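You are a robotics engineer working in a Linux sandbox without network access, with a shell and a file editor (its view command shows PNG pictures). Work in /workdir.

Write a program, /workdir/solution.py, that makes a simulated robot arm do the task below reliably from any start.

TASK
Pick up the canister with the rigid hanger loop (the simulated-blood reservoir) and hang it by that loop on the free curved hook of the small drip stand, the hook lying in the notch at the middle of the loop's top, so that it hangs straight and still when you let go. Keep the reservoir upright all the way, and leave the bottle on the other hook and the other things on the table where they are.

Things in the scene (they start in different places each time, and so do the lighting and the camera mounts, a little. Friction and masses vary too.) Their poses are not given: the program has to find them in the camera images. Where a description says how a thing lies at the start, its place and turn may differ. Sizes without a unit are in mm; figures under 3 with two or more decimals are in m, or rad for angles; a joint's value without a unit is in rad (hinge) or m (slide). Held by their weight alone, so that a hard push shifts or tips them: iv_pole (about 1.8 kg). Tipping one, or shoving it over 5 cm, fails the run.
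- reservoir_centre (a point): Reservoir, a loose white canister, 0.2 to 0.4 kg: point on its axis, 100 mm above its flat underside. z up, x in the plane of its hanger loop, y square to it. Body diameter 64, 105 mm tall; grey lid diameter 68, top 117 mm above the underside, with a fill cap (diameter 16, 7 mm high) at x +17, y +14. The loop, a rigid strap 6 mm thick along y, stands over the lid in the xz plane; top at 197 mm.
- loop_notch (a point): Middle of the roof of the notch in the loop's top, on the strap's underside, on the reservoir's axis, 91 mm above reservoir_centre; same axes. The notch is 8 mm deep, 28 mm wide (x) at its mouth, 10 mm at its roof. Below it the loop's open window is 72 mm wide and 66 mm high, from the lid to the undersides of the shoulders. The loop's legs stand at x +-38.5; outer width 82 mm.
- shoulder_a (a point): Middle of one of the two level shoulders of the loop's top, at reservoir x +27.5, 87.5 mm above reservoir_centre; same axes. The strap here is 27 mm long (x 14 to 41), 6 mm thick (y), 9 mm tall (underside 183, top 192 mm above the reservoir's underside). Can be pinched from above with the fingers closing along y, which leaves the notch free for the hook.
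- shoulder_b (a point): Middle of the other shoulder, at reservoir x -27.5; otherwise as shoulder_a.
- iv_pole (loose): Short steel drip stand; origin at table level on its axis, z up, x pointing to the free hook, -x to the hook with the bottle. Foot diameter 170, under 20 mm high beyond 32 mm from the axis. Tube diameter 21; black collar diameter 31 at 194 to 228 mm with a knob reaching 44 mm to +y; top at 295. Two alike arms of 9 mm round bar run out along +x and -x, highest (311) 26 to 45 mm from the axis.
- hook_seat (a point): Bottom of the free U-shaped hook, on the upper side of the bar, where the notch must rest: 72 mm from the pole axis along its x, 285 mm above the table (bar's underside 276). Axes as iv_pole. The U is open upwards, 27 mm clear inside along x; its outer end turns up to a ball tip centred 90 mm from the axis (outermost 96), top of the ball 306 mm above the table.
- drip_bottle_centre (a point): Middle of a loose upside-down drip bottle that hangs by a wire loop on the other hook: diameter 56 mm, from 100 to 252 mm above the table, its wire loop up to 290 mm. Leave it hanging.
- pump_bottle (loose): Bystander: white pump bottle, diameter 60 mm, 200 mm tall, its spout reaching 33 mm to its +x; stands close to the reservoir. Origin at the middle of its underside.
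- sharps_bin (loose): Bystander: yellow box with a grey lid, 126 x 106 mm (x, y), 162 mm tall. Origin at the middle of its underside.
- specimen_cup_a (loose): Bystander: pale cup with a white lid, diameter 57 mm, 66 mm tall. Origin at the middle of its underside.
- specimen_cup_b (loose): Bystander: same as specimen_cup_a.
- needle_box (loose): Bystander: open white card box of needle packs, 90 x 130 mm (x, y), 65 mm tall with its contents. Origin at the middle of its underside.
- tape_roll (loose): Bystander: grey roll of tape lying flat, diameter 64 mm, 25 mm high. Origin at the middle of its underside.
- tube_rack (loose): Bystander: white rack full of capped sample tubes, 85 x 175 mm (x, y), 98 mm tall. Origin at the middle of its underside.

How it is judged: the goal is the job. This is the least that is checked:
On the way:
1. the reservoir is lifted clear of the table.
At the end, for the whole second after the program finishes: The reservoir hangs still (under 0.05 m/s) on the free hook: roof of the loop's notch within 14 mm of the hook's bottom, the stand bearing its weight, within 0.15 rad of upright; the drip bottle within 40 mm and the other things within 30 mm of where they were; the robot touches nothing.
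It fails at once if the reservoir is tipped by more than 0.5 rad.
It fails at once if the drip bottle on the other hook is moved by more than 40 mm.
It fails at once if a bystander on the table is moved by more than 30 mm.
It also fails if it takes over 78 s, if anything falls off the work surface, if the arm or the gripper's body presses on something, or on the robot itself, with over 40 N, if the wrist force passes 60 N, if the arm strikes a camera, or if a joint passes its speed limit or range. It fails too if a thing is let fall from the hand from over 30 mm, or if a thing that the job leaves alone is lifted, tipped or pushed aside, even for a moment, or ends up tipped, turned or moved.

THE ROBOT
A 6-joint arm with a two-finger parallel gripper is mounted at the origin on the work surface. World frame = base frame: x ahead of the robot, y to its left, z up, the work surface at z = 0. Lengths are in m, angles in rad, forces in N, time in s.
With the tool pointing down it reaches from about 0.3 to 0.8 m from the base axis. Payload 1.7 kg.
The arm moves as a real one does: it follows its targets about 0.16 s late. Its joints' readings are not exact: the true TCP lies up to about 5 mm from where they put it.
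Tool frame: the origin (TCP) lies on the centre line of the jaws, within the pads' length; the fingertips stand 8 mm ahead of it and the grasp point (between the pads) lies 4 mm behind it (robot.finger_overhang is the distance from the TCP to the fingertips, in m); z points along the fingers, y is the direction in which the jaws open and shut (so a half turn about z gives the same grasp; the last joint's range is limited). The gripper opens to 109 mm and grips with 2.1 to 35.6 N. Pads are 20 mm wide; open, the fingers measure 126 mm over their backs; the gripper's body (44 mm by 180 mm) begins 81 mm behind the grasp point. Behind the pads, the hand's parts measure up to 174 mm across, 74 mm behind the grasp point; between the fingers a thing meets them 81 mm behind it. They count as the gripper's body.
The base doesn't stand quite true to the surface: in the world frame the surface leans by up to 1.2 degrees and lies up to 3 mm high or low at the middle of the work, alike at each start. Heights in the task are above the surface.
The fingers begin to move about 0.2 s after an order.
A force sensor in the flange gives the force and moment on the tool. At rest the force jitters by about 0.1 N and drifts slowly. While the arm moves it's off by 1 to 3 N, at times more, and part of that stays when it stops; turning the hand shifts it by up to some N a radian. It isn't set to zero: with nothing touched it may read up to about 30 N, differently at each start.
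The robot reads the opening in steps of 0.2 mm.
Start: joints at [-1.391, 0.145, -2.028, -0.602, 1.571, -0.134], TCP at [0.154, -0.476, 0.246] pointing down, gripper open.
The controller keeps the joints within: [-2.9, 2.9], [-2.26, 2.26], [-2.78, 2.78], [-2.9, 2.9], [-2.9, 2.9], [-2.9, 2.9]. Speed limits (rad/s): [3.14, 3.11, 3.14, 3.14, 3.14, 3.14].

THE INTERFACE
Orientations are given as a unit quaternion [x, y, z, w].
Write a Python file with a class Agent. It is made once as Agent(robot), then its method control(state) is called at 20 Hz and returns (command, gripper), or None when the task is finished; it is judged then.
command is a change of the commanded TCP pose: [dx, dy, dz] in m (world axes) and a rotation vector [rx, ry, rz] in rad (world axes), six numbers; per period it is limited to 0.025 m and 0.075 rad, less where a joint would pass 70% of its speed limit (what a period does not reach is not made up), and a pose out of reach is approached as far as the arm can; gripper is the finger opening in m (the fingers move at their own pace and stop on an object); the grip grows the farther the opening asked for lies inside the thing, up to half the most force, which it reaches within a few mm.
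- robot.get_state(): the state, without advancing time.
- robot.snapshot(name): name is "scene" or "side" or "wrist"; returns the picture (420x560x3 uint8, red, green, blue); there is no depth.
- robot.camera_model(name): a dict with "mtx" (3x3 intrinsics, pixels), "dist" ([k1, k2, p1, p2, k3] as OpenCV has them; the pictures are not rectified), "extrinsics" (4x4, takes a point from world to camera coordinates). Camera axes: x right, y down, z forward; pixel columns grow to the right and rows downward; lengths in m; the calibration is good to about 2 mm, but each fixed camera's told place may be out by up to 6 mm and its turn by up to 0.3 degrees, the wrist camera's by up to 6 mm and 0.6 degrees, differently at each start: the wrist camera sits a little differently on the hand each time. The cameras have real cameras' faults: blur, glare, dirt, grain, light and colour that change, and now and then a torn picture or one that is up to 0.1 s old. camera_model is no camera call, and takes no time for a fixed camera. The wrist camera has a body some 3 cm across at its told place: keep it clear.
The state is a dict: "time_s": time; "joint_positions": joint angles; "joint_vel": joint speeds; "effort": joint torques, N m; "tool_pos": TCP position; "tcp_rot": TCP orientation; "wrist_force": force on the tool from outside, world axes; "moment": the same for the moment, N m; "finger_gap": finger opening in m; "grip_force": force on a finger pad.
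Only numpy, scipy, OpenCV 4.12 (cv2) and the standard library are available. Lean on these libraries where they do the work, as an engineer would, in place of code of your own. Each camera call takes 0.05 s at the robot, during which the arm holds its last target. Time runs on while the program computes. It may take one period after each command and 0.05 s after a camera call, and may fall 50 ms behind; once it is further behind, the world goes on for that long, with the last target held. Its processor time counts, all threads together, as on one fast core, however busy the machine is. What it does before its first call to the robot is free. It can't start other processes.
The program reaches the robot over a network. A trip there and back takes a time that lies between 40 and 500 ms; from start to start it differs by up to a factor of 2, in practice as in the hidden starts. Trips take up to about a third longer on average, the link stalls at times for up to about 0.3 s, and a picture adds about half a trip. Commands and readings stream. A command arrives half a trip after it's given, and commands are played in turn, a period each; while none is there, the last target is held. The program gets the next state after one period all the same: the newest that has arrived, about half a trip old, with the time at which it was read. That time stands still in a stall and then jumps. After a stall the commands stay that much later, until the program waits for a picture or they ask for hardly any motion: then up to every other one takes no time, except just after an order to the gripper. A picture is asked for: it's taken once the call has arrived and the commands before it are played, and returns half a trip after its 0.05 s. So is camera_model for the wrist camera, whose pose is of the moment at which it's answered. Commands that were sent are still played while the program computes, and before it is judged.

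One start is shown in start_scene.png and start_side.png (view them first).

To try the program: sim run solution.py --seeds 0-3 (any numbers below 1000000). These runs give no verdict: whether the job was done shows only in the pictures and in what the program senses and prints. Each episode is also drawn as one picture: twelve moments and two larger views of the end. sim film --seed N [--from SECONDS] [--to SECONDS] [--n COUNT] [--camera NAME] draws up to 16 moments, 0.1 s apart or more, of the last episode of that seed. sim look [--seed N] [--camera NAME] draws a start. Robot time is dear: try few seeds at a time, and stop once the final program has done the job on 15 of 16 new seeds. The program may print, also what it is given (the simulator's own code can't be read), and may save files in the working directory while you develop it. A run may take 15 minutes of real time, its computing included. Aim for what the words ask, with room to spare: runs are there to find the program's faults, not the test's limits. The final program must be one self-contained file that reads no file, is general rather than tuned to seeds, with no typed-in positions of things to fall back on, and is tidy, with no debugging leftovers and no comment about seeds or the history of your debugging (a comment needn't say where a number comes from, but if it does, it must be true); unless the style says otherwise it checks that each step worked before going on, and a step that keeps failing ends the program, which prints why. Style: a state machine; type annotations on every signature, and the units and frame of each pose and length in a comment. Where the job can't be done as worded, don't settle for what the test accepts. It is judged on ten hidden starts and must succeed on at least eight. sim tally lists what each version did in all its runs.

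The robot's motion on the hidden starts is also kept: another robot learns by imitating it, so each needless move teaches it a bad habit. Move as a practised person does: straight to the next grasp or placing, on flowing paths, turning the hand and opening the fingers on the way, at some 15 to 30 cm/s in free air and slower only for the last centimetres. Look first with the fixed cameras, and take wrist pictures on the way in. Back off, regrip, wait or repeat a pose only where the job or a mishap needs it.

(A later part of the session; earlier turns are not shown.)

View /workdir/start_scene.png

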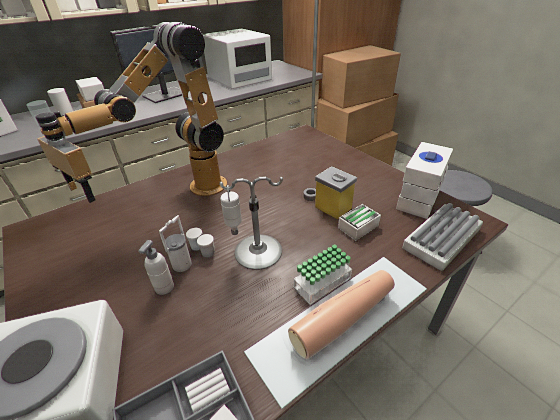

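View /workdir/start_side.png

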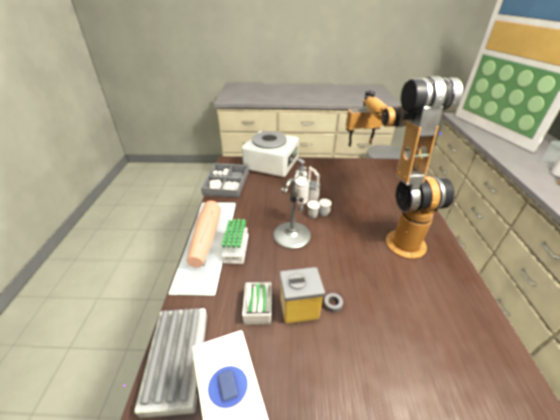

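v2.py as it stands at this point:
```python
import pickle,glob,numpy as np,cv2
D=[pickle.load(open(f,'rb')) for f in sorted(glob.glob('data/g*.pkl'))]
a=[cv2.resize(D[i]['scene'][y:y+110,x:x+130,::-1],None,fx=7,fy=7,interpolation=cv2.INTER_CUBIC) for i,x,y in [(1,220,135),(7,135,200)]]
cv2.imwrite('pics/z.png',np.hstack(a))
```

```bash
cd /workdir; cat > solution.py <<'E'
"""Hang the reservoir by its loop on the free hook of the drip stand.

The fixed cameras find things roughly and the wrist camera finds them exactly, both by
matching outlines of known shape to the edges in the pictures. The loop is pinched by one
shoulder, threaded over the hook's tip and lowered until the hook takes the weight.

Units are m, rad, N and s unless a name or comment says otherwise. A pose is a 4x4 matrix
that takes points from a thing's own frame to the table frame, unless its comment names
another frame. The table frame is the world frame levelled to the work surface.
"""
from __future__ import annotations

from collections.abc import Callable, Generator, Sequence
from dataclasses import dataclass
from enum import Enum, auto
from typing import Any

import cv2
import numpy as np
from scipy.interpolate import BSpline
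from scipy.ndimage import uniform_filter1d
from scipy.optimize import least_squares
from scipy.spatial.transform import Rotation

cv2.setNumThreads(1)

Array = np.ndarray
Vector = Sequence[float] | Array
Command = tuple[Array, float]

# ---------------------------------------------------------------- geometry


def rigid(shift: Vector = (0, 0, 0), turn: Vector = (0, 0, 0)) -> Array:
    """Pose from a translation (m) and a rotation vector (rad)."""
    pose = np.eye(4)
    pose[:3, :3] = Rotation.from_rotvec(np.array(turn, float)).as_matrix()
    pose[:3, 3] = shift
    return pose


def apply(pose: Array, points: Vector) -> Array:
    """Points (m) taken through a pose."""
    return np.asarray(points) @ pose[:3, :3].T + pose[:3, 3]


def nudged(pose: Array, pivot: Array, change: Array) -> Array:
    """The pose shifted (change[:3], m) and turned (change[3:], rad) about a pivot, in own axes."""
    return pose @ rigid(pivot + change[:3], change[3:]) @ rigid(-pivot)


def standing(place: Vector, yaw: float) -> Array:
    """Pose of a thing that stands on the table at place (x, y in m, table frame)."""
    return rigid((place[0], place[1], 0), (0, 0, yaw))


def heading(pose: Array) -> float:
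    """Direction of the pose's x axis about the vertical, rad."""
    return float(np.arctan2(pose[1, 0], pose[0, 0]))


def lean(pose: Array) -> float:
    """Angle between the pose's z axis and the vertical, rad."""
    return float(np.arccos(np.clip(pose[2, 2], -1, 1)))


def wrap(angle: float) -> float:
    """The angle brought into -pi..pi."""
    return (angle + np.pi) % (2 * np.pi) - np.pi


def span(half: float, step: float) -> Array:
    """Even steps from -half to half."""
    count = round(half / step)
    return np.arange(-count, count + 1) * step


def grid(*axes: Vector) -> Array:
    """Every combination of the axes' values, one per row."""
    return np.stack(np.meshgrid(*axes, indexing="ij"), -1).reshape(-1, len(axes))


# ---------------------------------------------------------------- the cell and the job

PERIOD = 0.05
# Table frame in the world frame: the surface's fixed lean, measured with the wrist camera.
TABLE = rigid((0, 0, 0.008), (0.010, 0.015, 0))
REACH = (0.33, 0.76)  # m from the base axis, for paths of the TCP
WRIST_TURN = 2.5  # rad, largest hand heading relative to the direction from the base

NOTCH = np.array([0, 0, 0.191])  # m, reservoir frame (origin in the middle of its underside)
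SHOULDER = np.array([-0.0265, 0, 0.1875])  # m, reservoir frame: where the pads pinch
SEAT = np.array([0.072, 0, 0.285])  # m, stand frame
# TCP in the reservoir frame: fingers down, the notch on the wrist camera's side of them.
GRASP = rigid(SHOULDER - (0, 0, 0.004), (np.pi, 0, 0))

LOOK_HEIGHT = 0.06  # m above the grasp, where the loop is photographed
GATE_DISTANCES = (0.130, 0.122, 0.114)  # m from the stand's axis, where threading may begin
THREAD_HEIGHT = 0.042  # m of the notch above the seat while the hook's tip passes the window
HOVER_HEIGHT = 0.026  # m of the notch above the seat, past the tip
RETREAT_HEIGHT = 0.07  # m the hand rises after letting go
OPEN_GAP, RELEASE_GAP = 0.044, 0.030  # m between the pads
STRAP_GAP = (0.003, 0.010)  # m between pads that hold the strap

FREE_SPEED, CARRY_SPEED, NEAR_SPEED, TOUCH_SPEED = 0.29, 0.22, 0.10, 0.008  # m/s
FREE_ACCEL, CARRY_ACCEL = 0.7, 0.45  # m/s^2
TURN_SPEED = 1.0  # rad/s
CLEARANCE = 0.03  # m that paths try to keep from things
BUMP_FORCE = 9.0  # N of change in the wrist force that stops a guarded move
MAX_TRIES = 3

# ---------------------------------------------------------------- outlines
# An outline has one row per edge sample: a point (m) and the edge's unit direction there.


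def line(start: Vector, end: Vector, count: int) -> Array:
    """Outline of a straight edge."""
    along = np.subtract(end, start)
    points = start + (np.arange(count)[:, None] + 0.5) / count * along
    return np.c_[points, np.tile(along / np.linalg.norm(along), (count, 1))]


def chain(corners: Vector, step: float) -> Array:
    """Outline of joined straight edges, sampled about every step (m)."""
    corners = np.asarray(corners)
    return np.vstack([line(a, b, max(2, round(np.linalg.norm(b - a) / step)))
                      for a, b in zip(corners, corners[1:])])


def ring(radius: float, z: float, count: int, arc_deg: Vector = (-180, 180)) -> Array:
    """Outline of a level arc about the z axis."""
    angle = np.radians(arc_deg[0] + (arc_deg[1] - arc_deg[0]) * (np.arange(count) + 0.5) / count)
    cos, sin = np.cos(angle), np.sin(angle)
    return np.c_[radius * cos, radius * sin, np.full(count, z), -sin, cos, np.zeros(count)]


def flanks(radius: float, low: float, high: float, count: int) -> Array:
    """Both sides of an upright cylinder seen from +x."""
    return np.vstack([line((0, y, low), (0, y, high), count) for y in (-radius, radius)])


def bar(axis: Array, radius: float, eye: Array) -> Array:
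    """Both sides of a round bar, given the outline of its axis, seen from the eye (same frame)."""
    side = np.cross(axis[..., 3:], axis[..., :3] - eye)
    side *= radius / (np.linalg.norm(side, axis=-1, keepdims=True) + 1e-9)
    shift = np.concatenate([side, np.zeros_like(side)], -1)
    return np.concatenate([axis + shift, axis - shift], -2)


def moved(pose: Array, outline: Array) -> Array:
    """The outline taken through a pose."""
    return np.c_[apply(pose, outline[:, :3]), outline[:, 3:] @ pose[:3, :3].T]


def placed(outline: Array, places: Array, yaws: Array) -> Array:
    """One copy of the outline per place (x, y in m, table frame) and yaw."""
    x, y, z, dx, dy, dz = outline.astype(np.float32).T
    cos, sin = np.float32([np.cos(yaws), np.sin(yaws)])[..., None]
    px, py = np.float32(places).reshape(-1, 2).T[..., None]
    return np.stack(np.broadcast_arrays(cos * x - sin * y + px, sin * x + cos * y + py, z,
                                        cos * dx - sin * dy, sin * dx + cos * dy, dz), -1)


# Round bodies as the fixed cameras see them: m, own frame turned with +x to the camera.
CANISTER = np.vstack([ring(0.034, 0.117, 14), ring(0.034, 0.105, 6, (-70, 70)),
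                      flanks(0.032, 0.005, 0.105, 6), ring(0.032, 0, 6, (-80, 80))])
POLE = np.vstack([ring(0.085, 0.004, 24), flanks(0.0105, 0.05, 0.19, 6),
                  flanks(0.0155, 0.196, 0.226, 2)])
DRIP_BOTTLE = np.vstack([flanks(0.028, 0.15, 0.245, 7), ring(0.027, 0.252, 6, (90, 270)),
                         ring(0.028, 0.14, 4, (-70, 70)), flanks(0.010, 0.10, 0.12, 1)])
PUMP_BOTTLE = np.vstack([flanks(0.030, 0.005, 0.135, 8), ring(0.030, 0, 6, (-80, 80)),
                         ring(0.029, 0.135, 8, (90, 270)), flanks(0.012, 0.158, 0.175, 2)])
# Centre lines of the loop (m, reservoir frame) and of the free arm (m, stand frame).
LOOP = chain([(-0.0385, 0, 0.122), (-0.0385, 0, 0.189), (0.0385, 0, 0.189), (0.0385, 0, 0.122)],
             0.012)
ARM = np.array([(12, 0, 300.5), (26, 0, 306), (45, 0, 305.5), (54, 0, 299), (58, 0, 289.5),
                (63.5, 0, 284), (72, 0, 280.5), (81, 0, 283), (88, 0, 291), (90, 0, 300)]) / 1000
BOTH_ARMS = np.vstack([chain(ARM * (side, 1, 1), 0.015) for side in (1, -1)])
# Rim of the sharps bin's lid: m, its own frame.
BIN_LID = chain([(0.063 * x, 0.053 * y, 0.160)
                 for x, y in ((1, 1), (-1, 1), (-1, -1), (1, -1), (1, 1))], 0.018)


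def finger_outline(gap: float) -> Array:
    """Edges of both fingers that the wrist camera sees: m, tool frame."""
    edges_mm = ([(10, 3.1, 8), (10, 8.3, 8), (10, 8.6, -21), (10, 14.4, -42.1), (10, 12.9, -59.3)],
                [(10.3, 0, 8.2), (-10.3, 0, 8.2), (-10.3, 0, -21.6)],
                [(-10.3, 2.6, -21.6), (10.3, 2.6, -21.6)])
    return np.vstack([chain((np.array(edge) / 1000 + (0, gap / 2, 0)) * (1, side, 1), 0.0025)
                      for edge in edges_mm for side in (1, -1)])


def reservoir_outline(eye: Array) -> Array:
    """The lid and the loop's top seen from above: m, reservoir frame, as is the eye."""
    parts = [ring(0.0336, 0.116, 22, (start, start + 130)) for start in (25, 205)]
    for side in (1, -1):
        y, z = 0.0035 * side, 0.185 if eye[1] * side > 0.003 else 0.190
        parts += [line((0.015, y, z), (0.036, y, z), 9), line((-0.015, y, z), (-0.036, y, z), 9),
                  line((-0.005, y, z + 0.005), (0.005, y, z + 0.005), 4),
                  line((0.042 * side, -0.0018, 0.191), (0.042 * side, 0.0018, 0.191), 6)]
    return np.vstack(parts)


def held_outline(eye: Array) -> Array:
    """The reservoir's outline less the shoulder that the fingers hide."""
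    outline = reservoir_outline(eye)
    return outline[(outline[:, 0] > -0.01) | (outline[:, 2] < 0.15)]


def stand_outline(eye: Array) -> Array:
    """Foot, tube, knob, arms and ball tip seen from above: m, stand frame, as is the eye."""
    to_eye = (eye - ARM[-1]) / np.linalg.norm(eye - ARM[-1])
    facing_eye = Rotation.align_vectors([to_eye], [(0, 0, 1)])[0].as_rotvec()
    return np.vstack([ring(0.084, 0.003, 48),
                      bar(line((0, 0, 0.06), (0, 0, 0.16), 8), 0.0115, eye),
                      bar(line((0, 0.036, 0.2105), (0, 0.042, 0.2105), 6), 0.0103, eye),
                      bar(chain(ARM[:8], 0.0035), 0.0047, eye),
                      bar(chain(ARM[:3] * (-1, 1, 1), 0.0035), 0.0047, eye),
                      moved(rigid(ARM[-1], facing_eye), ring(0.0062, 0, 14, (-120, 120)))])


# ---------------------------------------------------------------- pictures


def sample(image: Array, pixels: Array) -> Array:
    """The image's values at the pixels (..., n, 2); zero outside it."""
    rows = np.ascontiguousarray(pixels, np.float32).reshape(-1, pixels.shape[-2], 2)
    values = cv2.remap(image, rows, None, cv2.INTER_LINEAR)
    return values.reshape(pixels.shape[:-1] + image.shape[2:])


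def without_glints(image: Array) -> Array:
    """The picture with the narrow highlights of polished steel taken out."""
    disc = cv2.getStructuringElement(cv2.MORPH_ELLIPSE, (13, 13))
    return cv2.morphologyEx(cv2.GaussianBlur(image, (0, 0), 1.0), cv2.MORPH_OPEN, disc)


class View:
    """A rectified picture with its camera's pose and its field of edge directions."""

    def __init__(self, image: Array, model: dict[str, Any], pose: Array) -> None:
        self.pose = pose
        matrix = np.asarray(model["mtx"], float)
        self.projection = matrix @ np.linalg.inv(pose)[:3]
        rectified = cv2.undistort(image, matrix, np.asarray(model["dist"], float))
        self.image = cv2.GaussianBlur(rectified.astype(np.float32), (0, 0), 0.7)
        red, green, blue = cv2.split(np.log(self.image + 0.35 * float(np.median(image[::4])) + 4))
        channels = ((red + green + blue) / 3, 1.5 * cv2.GaussianBlur(blue - red, (0, 0), 1.0))
        slopes = [(cv2.Sobel(c, -1, 1, 0) / 8, cv2.Sobel(c, -1, 0, 1) / 8) for c in channels]
        xx, yy, xy = (sum(s[i] * s[j] for s in slopes) for i, j in ((0, 0), (1, 1), (0, 1)))
        scale = xx + yy + 0.03 ** 2 + 2 * np.median((xx + yy)[::4])
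        # Twice the edge's angle as a vector: length near 1 on any clear edge, light or dark.
        self.directions = cv2.merge([(yy - xx) / scale, -2 * xy / scale])
        self.blurred: dict[float, Array] = {}

    def eye(self, pose: Array) -> Array:
        """The camera's place in the frame of a thing at the pose, m."""
        return apply(np.linalg.inv(pose), self.pose[:3, 3])

    def project(self, points: Array) -> Array:
        """Pixels of points (m)."""
        scaled = apply(self.projection.astype(points.dtype), points)
        return scaled[..., :2] / np.maximum(scaled[..., 2:], 1e-3)

    def trace(self, outline: Array) -> tuple[Array, Array]:
        """Pixels of an outline's samples, and its unit directions in the picture."""
        pixels = self.project(outline[..., :3])
        along = self.project(outline[..., :3] + 1e-3 * outline[..., 3:]) - pixels
        return pixels, along / (np.hypot(along[..., :1], along[..., 1:]) + 1e-9)

    def support(self, outlines: Array, blur_px: float) -> Array:
        """How well the picture's edges run along each outline, -1 to 1."""
        if blur_px not in self.blurred:
            self.blurred[blur_px] = cv2.GaussianBlur(self.directions, (0, 0), blur_px)
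        pixels, along = self.trace(outlines)
        seen, dx, dy = sample(self.blurred[blur_px], pixels), along[..., 0], along[..., 1]
        return (seen[..., 0] * (dx * dx - dy * dy) + seen[..., 1] * 2 * dx * dy).mean(-1)

    def round_support(self, outline: Array, places: Array, blur_px: float) -> Array:
        """Support for a round body at each place (x, y in m, table frame)."""
        to_eye = self.pose[:2, 3] - places
        return self.support(placed(outline, places, np.arctan2(*to_eye.T[::-1])), blur_px)

    def bar_support(self, axis: Array, place: Array, yaws: Array) -> Array:
        """Support for a thing made of thin bars at one place, for each yaw."""
        return self.support(bar(placed(axis, place, yaws), 0.0047, self.pose[:3, 3]), 0.6)

    def nearest_edges(self, outline: Array, reach_px: float) -> tuple[Array, Array, Array]:
        """For each sample: the pixel of the best edge across it, its normal, and a 0..1 weight."""
        pixels, along = self.trace(outline)
        normals = along[:, ::-1] * (1, -1)
        offsets = span(reach_px + 1.5, 0.5)
        across = pixels[:, None] + offsets[:, None] * normals[:, None]
        profile = sum(sample(self.image, across + k * along[:, None]) for k in (-1.5, 0, 1.5)) / 3
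        slope = profile[:, 2:] - profile[:, :-2]
        strength = np.sqrt(slope.mean(2) ** 2 + 4 * slope.var(2))
        before, here, after = strength[:, :-2], strength[:, 1:-1], strength[:, 2:]
        offsets = offsets[2:-2]
        is_peak = (here >= before) & (here > after)
        best = (np.sqrt(here) * is_peak * np.exp(-0.8 * (offsets / reach_px) ** 2)).argmax(1)
        a, b, c = (s[np.arange(len(best)), best] for s in (before, here, after))
        shift = offsets[best] + np.clip(0.25 * (a - c) / np.minimum(a - 2 * b + c, -1e-6), -1, 1)
        limit = np.array(self.image.shape[1::-1]) - reach_px - 3
        usable = is_peak.any(1) & ((pixels > reach_px + 3) & (pixels < limit)).all(1)
        return pixels + shift[:, None] * normals, normals, usable * b ** 2 / (b ** 2 + 9)


# ---------------------------------------------------------------- rough poses


def likely_places(views: list[View], outline: Array, count: int) -> list[Array]:
    """The places within the arm's reach (x, y in m, table frame) where a round body fits best."""
    xs, ys = np.arange(0.22, 0.82, 0.007), span(0.54, 0.007)
    places = grid(xs, ys)
    maps = [view.round_support(outline, places, 1.0).reshape(len(xs), -1) for view in views]
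    score = cv2.GaussianBlur(sum(cv2.dilate(m, None) for m in maps), (0, 0), 0.8).ravel()
    found = []
    for _ in range(count):
        found.append(places[score.argmax()])
        score[np.linalg.norm(places - found[-1], axis=1) < 0.03] = -np.inf
    return found


def ranked_poses(views: list[View], outline: Array, places: list[Array],
                 turned: Callable[[View, Array, Array], Array]) -> list[Array]:
    """Poses of a round body at the places, best first; `turned` scores yaws by its other parts."""
    yaws, found = span(np.pi, np.radians(4)), []
    for place in places:
        near = place + grid(span(0.012, 0.002), span(0.012, 0.002))
        score, spots = np.zeros(len(yaws)), []
        for view in views:
            support = view.round_support(outline, near, 0.6)
            spots.append(near[support.argmax()])
            score += support.max() + turned(view, spots[-1], yaws)
        found.append((score.max(), standing(np.mean(spots, 0), yaws[score.argmax()])))
    return [pose for _, pose in sorted(found, key=lambda item: -item[0])]


def find_stand(views: list[View]) -> Array:
    """Rough pose of the stand; the drip bottle tells which hook is the free one."""
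    def turned(view: View, place: Array, yaws: Array) -> Array:
        bottles = place - SEAT[0] * np.c_[np.cos(yaws), np.sin(yaws)]
        return 0.5 * (view.round_support(DRIP_BOTTLE, bottles, 1.0)
                      + view.bar_support(BOTH_ARMS, place, yaws))
    return ranked_poses(views, POLE, likely_places(views, POLE, 3), turned)[0]


def find_reservoirs(views: list[View], stand: Array) -> list[Array]:
    """Rough poses that the reservoir may have, best first."""
    def turned(view: View, place: Array, yaws: Array) -> Array:
        return 0.8 * view.bar_support(LOOP, place, yaws)
    places = [place for place in likely_places(views, CANISTER, 10)
              if np.linalg.norm(place - stand[:2, 3]) > 0.12]
    return ranked_poses(views, CANISTER, places, turned)


def find_pump(views: list[View], reservoir: Array) -> Array:
    """Place of the pump bottle (x, y in m, table frame), which stands close to the reservoir."""
    offsets = grid(span(0.14, 0.004), span(0.14, 0.004))
    places = reservoir[:2, 3] + offsets[np.abs(np.linalg.norm(offsets, axis=1) - 0.105) < 0.035]
    return places[sum(view.round_support(PUMP_BOTTLE, places, 1.5) for view in views).argmax()]


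def find_bin(views: list[View]) -> Array:
    """Pose of the sharps bin: its yellow walls give the place, its lid the turn."""
    places = grid(np.arange(0.22, 0.82, 0.012), span(0.54, 0.012))
    inside = np.c_[grid((-0.03, 0, 0.03), (-0.03, 0, 0.03), (0.02, 0.06)), np.zeros((18, 3))]
    points = placed(inside, places, np.zeros(len(places)))[..., :3]
    score = np.zeros(len(places))
    for view in views:
        red, green, blue = np.moveaxis(sample(view.image, view.project(points)), -1, 0)
        score += np.clip((2 * green - red - blue) / (red + green + 20), 0, 0.3).mean(1)
    poses = grid(span(0.04, 0.005), span(0.04, 0.005), np.arange(0, np.pi, 0.15))
    poses[:, :2] += places[score.argmax()]
    lids = placed(BIN_LID, poses[:, :2], poses[:, 2])
    best = poses[sum(view.support(lids, 1.5) for view in views).argmax()]
    return standing(best[:2], best[2])


# ---------------------------------------------------------------- exact poses


@dataclass
class Fit:
    """A fitted pose, and the share of the outline that lies on edges."""

    pose: Array
    quality: float


def fit_pose(views: list[View], outline: Callable[[Array], Array], guess: Array, pivot: Array,
             search: Array, spread: Vector, reaches_px: Vector) -> Fit:
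    """Fit an outline to the views' edges.

    `search` lists the changes of the guess to start from and `spread` is how far the guess may
    be out; both are shifts (m) and turns (rad) about the pivot, in the thing's own frame.
    """
    spread = np.asarray(spread)
    coarse = outline(views[-1].eye(guess))[::2].astype(np.float32)
    turns = np.float32(guess[:3, :3] @ Rotation.from_rotvec(search[:, 3:]).as_matrix()).mT
    origins = np.float32(apply(guess, pivot + search[:, :3]))[:, None]
    tried = np.concatenate([(coarse[:, :3] - np.float32(pivot)) @ turns + origins,
                            coarse[:, 3:] @ turns], -1)
    change = search[sum(view.support(tried, 2.0) for view in views).argmax()]

    def misses(scaled: Array, matches: list[tuple], reach_px: float) -> Array:
        pose = nudged(guess, pivot, scaled * spread)
        return np.concatenate([((view.project(apply(pose, points)) - pixels) * normals).sum(1)
                               * weights / (0.3 * reach_px)
                               for view, points, pixels, normals, weights in matches] + [scaled])

    for reach_px in reaches_px:
        pose, matches = nudged(guess, pivot, change), []
        for view in views:
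            shape = outline(view.eye(pose))
            matches.append((view, shape[:, :3], *view.nearest_edges(moved(pose, shape), reach_px)))
        result = least_squares(misses, change / spread, args=(matches, reach_px), loss="cauchy",
                               max_nfev=5)
        change = result.x * spread
    weights = np.concatenate([match[-1] for match in matches])
    on_edge = (weights > 0.2) & (np.abs(result.fun[:-6]) < 1.6 * weights)
    return Fit(nudged(guess, pivot, change), float(on_edge.mean()))


def fit_mount(view: View, gap: float) -> Fit:
    """True pose of the wrist camera in the tool frame, from a view posed as told in that frame."""
    search = grid(span(0.008, 0.001), span(0.008, 0.001), span(0.006, 0.003), [0], [0], [0])
    fit = fit_pose([view], lambda eye: finger_outline(gap), np.eye(4), view.pose[:3, 3], search,
                   [0.005] * 3 + [0.005] * 3, (3, 2, 2))
    return Fit(np.linalg.inv(fit.pose) @ view.pose, fit.quality)


def fit_reservoir(view: View, guess: Array, yaw_range: float) -> Fit:
    """Pose of the reservoir seen from above."""
    search = grid(span(0.021, 0.003), span(0.021, 0.003), [0], [0], [0], span(yaw_range, 0.07))
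    return fit_pose([view], reservoir_outline, guess, NOTCH, search,
                    (0.03, 0.03, 0.005, 0.01, 0.01, 1.0), (5, 3, 2, 2))


def fit_held(view: View, guess: Array) -> Fit:
    """Pose of the reservoir in the fingers, where it may have swivelled about the pads."""
    search = grid(span(0.003, 0.0015), [0], [0], [0], span(0.27, 0.015), [0])
    return fit_pose([view], held_outline, guess, SHOULDER, search,
                    (0.003, 0.002, 0.002, 0.03, 0.3, 0.05), (4, 3, 2))


def fit_stand(views: list[View], guess: Array, shift_range: float, yaw_range: float) -> Fit:
    """Pose of the stand seen from above."""
    shifts = span(shift_range, 0.002)
    search = grid(shifts, shifts, [0], [0], [0], span(yaw_range, 0.03))
    return fit_pose(views, stand_outline, guess, ARM[1], search,
                    (0.03, 0.03, 0.002, 0.005, 0.005, 0.3), (6, 4, 3, 3))


# ---------------------------------------------------------------- paths
# Solids are sets of upright posts, one per row: x, y, radius, bottom, top (m).

# In a frame at the TCP with z up and x as the tool's.
HAND_POSTS = np.array([(0, 0, 0.032, -0.008, 0.08), (0.07, 0, 0.025, 0.13, 0.25)]
                      + [(0, y, 0.03, 0.07, 0.25) for y in (-0.065, 0, 0.065)])
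LOAD_POSTS = np.array([(-SHOULDER[0], 0, 0.035, -0.184, -0.06)]
                      + [(x - SHOULDER[0], 0, 0.006, -0.08, 0.014) for x in span(0.038, 0.019)])
# In the stand's frame: tube with knob, drip bottle, arms.
STAND_POSTS = np.array([(0, 0, 0.045, 0, 0.311), (-0.072, 0, 0.03, 0.10, 0.311)]
                       + [(x, 0, 0.008, 0.276, 0.311) for x in (0.056, 0.072, 0.088)])
# In the sharps bin's frame.
BIN_POSTS = np.array([(0, 0, 0.06, 0, 0.162)]
                     + [(x, y, 0.03, 0, 0.162) for x in (-0.041, 0.041) for y in (-0.031, 0.031)])


def posts_at(pose: Array, posts: Array) -> Array:
    """The posts of a thing that stands at the pose, in the table frame."""
    return np.c_[posts[:, :2] @ pose[:2, :2].T + pose[:2, 3], posts[:, 2:]]


def clearance(points: Array, yaws: Array, body: Array, obstacles: Array) -> Array:
    """Least distance (m) from the body to the obstacles at each TCP point and hand heading."""
    points, body, obstacles = np.float32(points), np.float32(body), np.float32(obstacles)
    cos, sin = np.float32([np.cos(yaws), np.sin(yaws)])[..., None]
    x = (points[..., :1] + cos * body[:, 0] - sin * body[:, 1])[..., None] - obstacles[:, 0]
    y = (points[..., 1:2] + sin * body[:, 0] + cos * body[:, 1])[..., None] - obstacles[:, 1]
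    z = points[..., 2, None, None]
    beside = np.sqrt(x * x + y * y) - body[:, 2:3] - obstacles[:, 2]
    over = np.maximum(z + (body[:, 3:4] - obstacles[:, 4]), (obstacles[:, 3] - body[:, 4:]) - z)
    return np.maximum(beside, over).min((-1, -2))


def spline(controls: Vector, count: int = 160) -> Array:
    """Points along the smooth curve that the control points (..., n, 3) span."""
    controls = np.asarray(controls)
    size = controls.shape[-2]
    degree = min(3, size - 1)
    knots = np.r_[[0] * degree, np.linspace(0, 1, size - degree + 1), [1] * degree]
    return BSpline.design_matrix(np.linspace(0, 1, count), knots, degree).toarray() @ controls


def turn_share(count: int, begin: float = 0.0, end: float = 1.0) -> Array:
    """Share of a turn made at each point of a path; it runs between two shares of the path."""
    share = np.clip((np.linspace(0, 1, count) - begin) / (end - begin), 0, 1)
    return share * share * (3 - 2 * share)


def plan_path(head: list[Array], goal: Array, yaws: Vector, turning: Vector, body: Array,
              obstacles: Array) -> Array:
    """Shortest clear curve of the TCP (m, table frame) that begins along `head`.

    The hand's heading goes from yaws[0] to yaws[1] over the `turning` part of the path.
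    """
    chord = goal - head[-1]
    side = np.array([-chord[1], chord[0], 0]) / (np.hypot(*chord[:2]) + 1e-6)
    up, offsets = np.array([0, 0, 1]), (-0.27, -0.18, -0.11, -0.05, 0, 0.05, 0.11, 0.18, 0.27)
    controls = np.array([head[:-1] + [head[-1] + rise * lift * up,
                                      head[-1] + 0.3 * chord + first * side + rise * up,
                                      head[-1] + late * chord + second * side + rise * up, goal]
                         for first, second, rise, late
                         in grid(offsets, offsets, (0, 0.06, 0.12), (0.7, 1.05))
                         for lift in [len(head) > 1]])
    paths = spline(controls, 36)
    headings = yaws[0] + (yaws[1] - yaws[0]) * turn_share(36, *turning)
    tight = np.maximum(CLEARANCE - clearance(paths, headings, body, obstacles), 0)
    radius = np.hypot(paths[..., 0], paths[..., 1])
    tight += np.abs(radius - np.clip(radius, *REACH))
    length = np.linalg.norm(np.diff(paths, axis=1), axis=2).sum(1)
    return spline(controls[(length + 400 * (tight ** 2).sum(1)).argmin()])


def schedule(points: Array, angles: Array, speed: float, accel: float) -> Array:
    """Fractional path index for each period, from rest to rest within the speed limits."""
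    steps = np.diff(points, axis=0)
    length = np.linalg.norm(steps, axis=1) + 1e-9
    bend = np.linalg.norm(np.gradient(steps / length[:, None], axis=0), axis=1) / length
    length = np.hypot(length, np.diff(angles) * speed / TURN_SPEED)
    limit = np.minimum(speed ** 2, accel / (bend + 1e-6))
    squared = np.r_[0, np.minimum(limit[1:], limit[:-1]), 0]
    gain = 2 * accel * np.r_[0, np.cumsum(length)]
    squared = np.minimum(np.minimum.accumulate(squared - gain) + gain,
                         np.minimum.accumulate((squared + gain)[::-1])[::-1] - gain)
    speeds = np.sqrt(np.maximum(squared, 0))
    times = np.r_[0, np.cumsum(2 * length / (speeds[1:] + speeds[:-1] + 1e-9))]
    index = np.interp(np.arange(0, times[-1] + 2 * PERIOD, PERIOD), times, np.arange(len(times)))
    return uniform_filter1d(index, 3, mode="nearest")


def hand_heading(yaw: float, place: Array) -> float:
    """The heading, give or take full turns, that is nearest the direction from the base."""
    azimuth = np.arctan2(place[1], place[0])
    return azimuth + wrap(yaw - azimuth)


def within_wrist_range(yaw: float, place: Array) -> bool:
    """Whether the last joint allows the hand's heading at the place (m, table frame)."""
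    return abs(yaw - np.arctan2(place[1], place[0])) < WRIST_TURN


# ---------------------------------------------------------------- the state machine


class State(Enum):
    SURVEY = auto()
    APPROACH = auto()
    SIGHT_LOOP = auto()
    GRASP = auto()
    CARRY = auto()
    SIGHT_HOOK = auto()
    THREAD = auto()
    SEAT = auto()
    RELEASE = auto()
    VERIFY = auto()
    DONE = auto()
    FAILED = auto()


Step = Generator[Command, None, State]
Motion = Generator[Command, None, bool]


class Agent:
    """Each state is a generator that yields commands and returns the next state."""

    def __init__(self, robot: Any) -> None:
        self.robot = robot
        self.reading: dict[str, Any] = {}  # the newest state of the robot
        self.failures: dict[State, int] = {}
        self.state = State.SURVEY
        self.program = self.run()
        self.gap = 0.109  # m, the finger opening asked for
        self.target = np.eye(4)  # commanded pose of the TCP
        self.yaw = 0.0  # rad, the commanded heading of the hand, not wrapped
        self.lens: dict[str, Any] = {}  # the wrist camera's model
        self.mount = np.eye(4)  # wrist camera in the tool frame
        self.fixed_views: list[View] = []
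        self.stand_views: list[View] = []
        self.candidates: list[Array] = []  # rough poses that the reservoir may have
        self.reservoir = np.eye(4)  # its pose on the table
        self.held = np.linalg.inv(GRASP)  # its pose in the tool frame
        self.stand = np.eye(4)
        self.bin = np.eye(4)
        self.pump = np.zeros(2)  # x, y in m, table frame
        self.hang_turn = 0.0  # rad, the hanging reservoir's heading in the stand's frame

    def control(self, state: dict[str, Any]) -> Command | None:
        self.reading = state
        return next(self.program, None)

    def run(self) -> Generator[Command, None, None]:
        steps: dict[State, Callable[[], Step]] = {
            State.SURVEY: self.survey, State.APPROACH: self.approach,
            State.SIGHT_LOOP: self.sight_loop, State.GRASP: self.grasp, State.CARRY: self.carry,
            State.SIGHT_HOOK: self.sight_hook, State.THREAD: self.thread, State.SEAT: self.seat,
            State.RELEASE: self.release, State.VERIFY: self.verify}
        self.target = self.tool()
        self.yaw = heading(self.target)
        while self.state in steps:
            self.state = yield from steps[self.state]()

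    def retry(self, reason: str, resume: State) -> State:
        """Count a failure of the present state; resume as given, or give up if it keeps failing."""
        count = self.failures[self.state] = self.failures.get(self.state, 0) + 1
        if count < MAX_TRIES:
            print(f"{self.state.name}: {reason}; trying again")
            return resume
        return self.give_up(reason)

    def give_up(self, reason: str) -> State:
        print(f"Stopped in {self.state.name}: {reason}")
        return State.FAILED

    # ------------------------------------------------------------ sensing

    def tool(self) -> Array:
        """Pose of the TCP as read."""
        turn = Rotation.from_quat(self.reading["tcp_rot"]).as_rotvec()
        return np.linalg.inv(TABLE) @ rigid(self.reading["tool_pos"], turn)

    def gripping(self) -> bool:
        """Whether the pads press on something as thick as the strap."""
        return (STRAP_GAP[0] < self.reading["finger_gap"] < STRAP_GAP[1]
                and self.reading["grip_force"] > 8)

    def fixed_view(self, name: str) -> View:
        model = self.robot.camera_model(name)
        return View(self.robot.snapshot(name), model, np.linalg.inv(model["extrinsics"] @ TABLE))

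    def wrist_picture(self) -> Generator[Command, None, tuple[Array, Array]]:
        """A picture taken once the arm has caught up with its target, and the camera's pose."""
        yield from self.hold(0.25)
        image = self.robot.snapshot("wrist")
        self.reading = self.robot.get_state()
        return image, self.tool() @ self.mount

    def obstacles(self) -> Array:
        """Posts of the things too tall to carry the reservoir over at threading height."""
        return np.vstack([posts_at(self.stand, STAND_POSTS), posts_at(self.bin, BIN_POSTS),
                          (*self.pump, 0.035, 0, 0.2)])

    # ------------------------------------------------------------ moving

    def command(self, pose: Array) -> Command:
        """The command that takes the TCP's target to the pose."""
        turn = Rotation.from_matrix(pose[:3, :3] @ self.target[:3, :3].T).as_rotvec()
        shift = pose[:3, 3] - self.target[:3, 3]
        self.yaw += wrap(heading(pose) - self.yaw)
        self.target = pose
        return np.r_[TABLE[:3, :3] @ shift, TABLE[:3, :3] @ turn], self.gap

    def hold(self, seconds: float) -> Generator[Command, None, None]:
        for _ in range(round(seconds / PERIOD)):
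            yield self.command(self.target)

    def follow(self, points: Array, goal: Array, speed: float, accel: float,
               yaw: float | None = None, turning: Vector = (0, 1)) -> Motion:
        """Move the TCP along the points to the goal pose; stop and return False on a bump.

        `yaw` is the goal's unwrapped heading, for turns that must go a given way round.
        """
        start = self.target[:3, :3]
        swing = wrap(heading(goal) - self.yaw) if yaw is None else yaw - self.yaw
        tilt = Rotation.from_matrix(start.T @ rigid(turn=(0, 0, -swing))[:3, :3]
                                    @ goal[:3, :3]).as_rotvec()
        shares = turn_share(len(points), *turning)
        knots, forces = np.arange(len(points)), []
        for index in schedule(points, shares * (abs(swing) + np.linalg.norm(tilt)), speed, accel):
            share = np.interp(index, knots, shares)
            pose = rigid([np.interp(index, knots, axis) for axis in points.T], (0, 0, swing * share))
            pose[:3, :3] = pose[:3, :3] @ start @ Rotation.from_rotvec(tilt * share).as_matrix()
            yield self.command(pose)
            # The sensor's offset turns with the hand, so forces are compared in tool axes.
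            forces.append(self.tool()[:3, :3].T @ self.reading["wrist_force"])
            if len(forces) > 6 and np.linalg.norm(
                    np.mean(forces[-2:], 0) - np.mean(forces[-14:-4], 0)) > BUMP_FORCE:
                return False
        return True

    def move(self, goal: Array, speed: float, via: Sequence[Array] = ()) -> Motion:
        """A short move to the goal pose, curving by the via points (m, table frame)."""
        points = spline([self.target[:3, 3], *via, goal[:3, 3]])
        return (yield from self.follow(points, goal, speed, CARRY_ACCEL))

    def aimed(self, pose: Array) -> Array:
        """The target that brings the TCP's reading to the pose; the arm must be at rest."""
        aim = pose.copy()
        aim[:3, 3] += self.target[:3, 3] - self.tool()[:3, 3]
        return aim

    def hanging(self, out: float, up: float) -> Array:
        """TCP pose that holds the reservoir upright with its notch `out` and `up` (m) of the seat."""
        notch = apply(self.stand, SEAT + (out, 0, up))
        reservoir = rigid(notch, (0, 0, heading(self.stand) + self.hang_turn)) @ rigid(-NOTCH)
        return reservoir @ np.linalg.inv(self.held)

    def choose_grasp(self, reservoir: Array) -> tuple[Array, float]:
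        """The reservoir's pose, turned for the handier shoulder, and the hand's heading for it."""
        def cost(option: tuple[Array, float]) -> float:
            place = (option[0] @ GRASP)[:3, 3]
            room = clearance(place, np.array(option[1]), HAND_POSTS,
                             posts_at(self.stand, STAND_POSTS))
            return (abs(option[1] - self.yaw) + 200 * max(CLEARANCE - room, 0)
                    + 100 * (not within_wrist_range(option[1], place)))
        poses = [reservoir @ rigid(turn=(0, 0, turn)) for turn in (0, np.pi)]
        return min(((pose, hand_heading(heading(pose), pose[:3, 3])) for pose in poses), key=cost)

    def choose_gate(self) -> tuple[Array, float]:
        """The TCP pose in front of the hook and its heading: least turning, most room."""
        options = []
        for self.hang_turn in (np.pi / 2, -np.pi / 2):
            for distance in GATE_DISTANCES:
                gate = self.hanging(distance - SEAT[0], THREAD_HEIGHT)
                yaw = hand_heading(heading(gate), gate[:3, 3])
                room = clearance(gate[:3, 3], np.array(yaw), LOAD_POSTS, self.obstacles())
                cost = (abs(yaw - self.yaw) + 20 * max(CLEARANCE - room, 0)
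                        + 100 * (not within_wrist_range(yaw, gate[:3, 3])))
                options.append((cost, self.hang_turn, gate, yaw))
        _, self.hang_turn, gate, yaw = min(options, key=lambda option: option[0])
        return gate, yaw

    # ------------------------------------------------------------ states

    def survey(self) -> Step:
        """Calibrate the wrist camera on the open fingers and find things with the fixed cameras."""
        yield from ()
        self.lens = self.robot.camera_model("wrist")
        told = np.linalg.inv(self.lens["extrinsics"] @ TABLE @ self.tool())
        mount = fit_mount(View(self.robot.snapshot("wrist"), self.lens, told),
                          self.reading["finger_gap"])
        if mount.quality < 0.6:
            return self.retry("the wrist camera does not show the fingers clearly", State.SURVEY)
        self.mount = mount.pose
        self.fixed_views = [self.fixed_view("scene"), self.fixed_view("side")]
        self.stand = find_stand(self.fixed_views)
        self.candidates = find_reservoirs(self.fixed_views, self.stand)
        self.bin = find_bin(self.fixed_views)
        return State.APPROACH

    def approach(self) -> Step:
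        """Go to just above the loop, turning the hand and setting the fingers on the way."""
        self.reservoir, yaw = self.choose_grasp(self.candidates[0])
        self.pump = find_pump(self.fixed_views, self.reservoir)
        goal = rigid((0, 0, LOOK_HEIGHT)) @ self.reservoir @ GRASP
        self.gap = OPEN_GAP
        points = plan_path([self.target[:3, 3]], goal[:3, 3], (self.yaw, yaw), (0, 0.9),
                           HAND_POSTS, self.obstacles())
        if not (yield from self.follow(points, goal, FREE_SPEED, FREE_ACCEL, yaw, (0, 0.9))):
            return self.give_up("the hand met something on its way to the reservoir")
        return State.SIGHT_LOOP

    def sight_loop(self) -> Step:
        """Measure the reservoir's pose with the wrist camera."""
        image, camera = yield from self.wrist_picture()
        view = View(image, self.lens, camera)
        fit = fit_reservoir(view, self.reservoir, 0.28)
        if fit.quality < 0.6:
            fit = fit_reservoir(view, self.reservoir, np.pi / 2)
        if fit.quality < 0.6:
            if State.SIGHT_LOOP not in self.failures:
                return self.retry("the loop is not in the picture", State.SIGHT_LOOP)
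            self.candidates = self.candidates[1:] + self.candidates[:1]
            return self.retry("the loop is not in the picture", State.APPROACH)
        if abs(wrap(heading(fit.pose) - self.yaw)) > 0.4:
            self.candidates[0] = fit.pose
            return self.retry("the loop is turned otherwise than it seemed", State.APPROACH)
        self.reservoir = fit.pose
        self.pump = find_pump(self.fixed_views + [view], self.reservoir)
        return State.GRASP

    def grasp(self) -> Step:
        """Come down over the shoulder and pinch it."""
        above = self.target
        notch = apply(self.reservoir, NOTCH)
        goal = self.aimed(rigid(notch, (0, 0, heading(self.reservoir))) @ rigid(-NOTCH) @ GRASP)
        if (yield from self.move(goal, NEAR_SPEED, [goal[:3, 3] + (0, 0, z) for z in (0.04, 0.02)])):
            self.gap = 0.0
            for _ in range(round(2.0 / PERIOD)):
                yield from self.hold(PERIOD)
                if self.gripping():
                    self.held = np.linalg.inv(GRASP)
                    return State.CARRY
        self.gap = OPEN_GAP
        yield from self.hold(0.5)
        yield from self.move(above, NEAR_SPEED)
        return self.retry("the fingers did not close on the strap", State.SIGHT_LOOP)

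    def carry(self) -> Step:
        """Lift the reservoir straight out from its neighbours and bring it in front of the hook."""
        gate, yaw = self.choose_gate()
        start = self.target[:3, 3]
        head = [start, start + (0, 0, 0.07), np.r_[start[:2], gate[2, 3]]]
        points = plan_path(head, gate[:3, 3], (self.yaw, yaw), (0.2, 0.95), LOAD_POSTS,
                           self.obstacles())
        if not (yield from self.follow(points, gate, CARRY_SPEED, CARRY_ACCEL, yaw, (0.2, 0.95))):
            return self.give_up("the reservoir met something on its way to the stand")
        return State.SIGHT_HOOK

    def sight_hook(self) -> Step:
        """Measure the hook's pose, and how the reservoir sits in the fingers."""
        image, camera = yield from self.wrist_picture()
        if not self.gripping():
            return self.give_up("the reservoir is no longer in the fingers")
        held = fit_held(View(image, self.lens, self.mount), self.held)
        self.stand_views = [View(without_glints(image), self.lens, camera)]
        stand = fit_stand(self.stand_views, self.stand, 0.016, 0.15)
        if held.quality < 0.5 or stand.quality < 0.4:
            return self.retry("the loop or the hook is not clear in the picture", State.SIGHT_HOOK)
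        self.held, self.stand = held.pose, stand.pose
        return State.THREAD

    def thread(self) -> Step:
        """Pass the loop over the hook's tip, and measure again with both close together."""
        gate = self.target
        goal = self.aimed(self.hanging(0, HOVER_HEIGHT))
        via = [self.aimed(self.hanging(out, THREAD_HEIGHT))[:3, 3] for out in (0.036, 0.012, 0)]
        if not (yield from self.move(goal, NEAR_SPEED, via)):
            yield from self.move(gate, NEAR_SPEED)
            return self.retry("the loop struck the hook", State.SIGHT_HOOK)
        image, camera = yield from self.wrist_picture()
        held = fit_held(View(image, self.lens, self.mount), self.held)
        self.stand_views.append(View(without_glints(image), self.lens, camera))
        stand = fit_stand(self.stand_views, self.stand, 0.004, 0.03)
        if held.quality > 0.5:
            self.held = held.pose
        if stand.quality > 0.4:
            self.stand = stand.pose
        return State.SEAT

    def seat(self) -> Step:
        """Lower the notch onto the hook until the hook takes weight."""
        hover = self.target
        seated = self.aimed(self.hanging(0, 0))
        near = rigid((0, 0, 0.006)) @ seated
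        yield from self.move(near, NEAR_SPEED, [near[:3, 3] + (0, 0, 0.008)])
        for k in range(round(0.011 / TOUCH_SPEED / PERIOD)):
            yield self.command(rigid((0, 0, -TOUCH_SPEED * PERIOD)) @ self.target)
        yield from self.hold(0.5)
        return State.RELEASE

    def release(self) -> Step:
        """Ease the grip off so that the loop settles without a swing, then rise clear."""
        for self.gap in np.r_[np.linspace(0.002, 0.008, 9), RELEASE_GAP]:
            yield from self.hold(PERIOD)
        yield from self.hold(0.3)
        yield from self.move(rigid((0, 0, RETREAT_HEIGHT)) @ self.target, CARRY_SPEED)
        return State.VERIFY

    def verify(self) -> Step:
        """See that the reservoir hangs straight with its notch on the seat."""
        image, camera = yield from self.wrist_picture()
        seat = apply(self.stand, SEAT)
        expected = self.hanging(0, 0) @ self.held
        search = grid(span(0.012, 0.003), span(0.012, 0.003), [0], span(0.1, 0.05),
                      span(0.1, 0.05), span(0.24, 0.08))
        fit = fit_pose([View(image, self.lens, camera)], reservoir_outline, expected, NOTCH, search,
                       (0.02, 0.02, 0.005, 0.2, 0.2, 0.5), (5, 3, 2, 2))
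        if fit.quality < 0.5:
            return self.retry("the reservoir is not to be seen on the hook", State.VERIFY)
        miss = np.linalg.norm(apply(fit.pose, NOTCH) - seat)
        report = f"notch {1000 * miss:.1f} mm from the seat, leaning {lean(fit.pose):.3f} rad"
        if miss > 0.010 or lean(fit.pose) > 0.1:
            return self.retry(report, State.VERIFY)
        print(f"The reservoir hangs on the hook: {report}")
        return State.DONE
E
cat > wrap.py <<'E'

import pickle as _pk, os as _os, time as _tm
_A=Agent; _fit=fit_pose; _LOG={'fits':[],'pics':[],'log':[]}
def fit_pose(views,outline,guess,pivot,*a):
    t=_tm.process_time(); f=_fit(views,outline,guess,pivot,*a); d=np.linalg.inv(guess)@f.pose
    print('  fit %-17s q %.2f d'%(outline.__name__,f.quality),((apply(d,pivot)-pivot)*1000).round(1),Rotation.from_matrix(d[:3,:3]).as_rotvec().round(3),'%.2fs'%(_tm.process_time()-t))
    _LOG['fits'].append((outline.__name__,len(_LOG['pics'])-1,views[-1].pose,guess,f.pose,f.quality)); return f
class _R:
    def __init__(s,r): s.r=r
    def get_state(s): return s.r.get_state()
    def camera_model(s,n): m=s.r.camera_model(n); _LOG[n+'_m']=m; return m
    def snapshot(s,n): im=s.r.snapshot(n); _LOG['pics'].append((n,im,s.r.get_state())); return im
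class Agent(_A):
    def __init__(s,r): np.set_printoptions(suppress=True); super().__init__(_R(r)); s._s=None; s._n=0; s._T=[]
    def control(s,st):
        c=super().control(st) if not s._n else None
        _LOG['log'].append(dict(st,target=s.target.copy(),S=s.state.name,cg=s.gap))
        if s.state!=s._s: s._s=s.state; s._T.append('%s %.1f'%(s.state.name,st['time_s']))
        if c is None:
            s._n+=1
            if s._n==1:
                print(' '.join(s._T))
                for k in range(EXTRA): s.robot.snapshot('wrist')
                if EXTRA: s.robot.snapshot('scene')
            for k in 'stand bin pump reservoir held mount hang_turn'.split(): _LOG[k]=getattr(s,k)
            _pk.dump(_LOG,open(f'runs/r{_os.getpid()}.pkl','wb')); print('pid',_os.getpid())
        return c
E
cat > dev.sh <<'E'
mkdir -p runs; (cat solution.py; echo "EXTRA=${2:-4}"; cat wrap.py) > dev.py; sim run dev.py --seeds $1 | tee -a runlog.txt | grep -v drawn
E
cat > t3.py <<'E'
import pickle,glob,time,sys
from solution import *
np.set_printoptions(precision=3,suppress=True)
def load():
    for f in sorted(glob.glob('data/g*.pkl')): yield f,pickle.load(open(f,'rb'))
    for f in sorted(glob.glob('runs/r*.pkl')):
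        d=pickle.load(open(f,'rb'))
        for n,im,st in d['pics'][:6][::-1]: d[n]=im
        d['state']=d['log'][0]; yield f,d
class Rb:
    def __init__(s,d): s.d=d
    def snapshot(s,n): return s.d[n]
    def camera_model(s,n): return s.d[n+'_m']
ims=[]
for f,d in list(load())[int(sys.argv[1]):int(sys.argv[2])]:
    a=Agent(Rb(d)); a.reading=d['state']; a.target=a.tool(); a.yaw=heading(a.target); t=time.process_time()
    list(a.survey()); t1=time.process_time()-t
    im=np.full((520,480,3),255,np.uint8); P=lambda p:(int(240-p[1]*480),int(440-p[0]*480))
    tr=[]
    for _ in a.approach(): tr.append((a.target[:3,3],a.yaw))
    n1=len(tr); a.target=a.reservoir@GRASP; t=time.process_time()
    for _ in a.carry(): tr.append((a.target[:3,3],a.yaw))
    p=np.array([x[0] for x in tr]); y=np.array([x[1] for x in tr])
    print(f,'%.2f %.2f'%(t1,time.process_time()-t),'T %.1f %.1f'%(n1/20,(len(tr)-n1)/20),'clr %.3f %.3f'%(clearance(p[:n1],y[:n1],HAND_POSTS,a.obstacles()).min(),clearance(p[n1:],y[n1:],LOAD_POSTS,a.obstacles()).min()),'zmax',p[:n1,2].max().round(2),p[n1:,2].max().round(2),'yaw',y[[0,n1,-1]],'pump',apply(np.linalg.inv(a.reservoir),np.r_[a.pump,0])[:2],'bin %.3f'%np.linalg.norm(a.bin[:2,3]-a.stand[:2,3]))
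    for o in a.obstacles(): cv2.circle(im,P(o),int(o[2]*480),(0,0,0))
    for i,q in enumerate(p):
        if i>=n1: cv2.circle(im,P(q[:2]+.0265*np.array([np.cos(y[i]),np.sin(y[i])])),16,(230,200,200))
    for i,q in enumerate(p): cv2.circle(im,P(q),1,(0,0,255) if i<n1 else (0,140,0),-1)
    v=a.fixed_views[0]; s=v.image[...,::-1].astype(np.uint8).copy()
    for o in [moved(a.bin,BIN_LID),moved(a.stand,BOTH_ARMS),moved(a.reservoir,LOOP),moved(standing(a.pump,-.6),PUMP_BOTTLE)]:
        for u in v.project(o[:,:3]): s[int(u[1]+.5),int(u[0]+.5)]=(0,0,255)
    ims.append(np.vstack([cv2.resize(s[130:330,110:430],(480,300)),im[60:380]]))
while len(ims)%4: ims.append(ims[0]*0)
cv2.imwrite('pics/z.png',np.vstack([np.hstack(ims[i:i+4]) for i in range(0,len(ims),4)]))
E
OPENBLAS_NUM_THREADS=1 python3 t3.py 0 12
```

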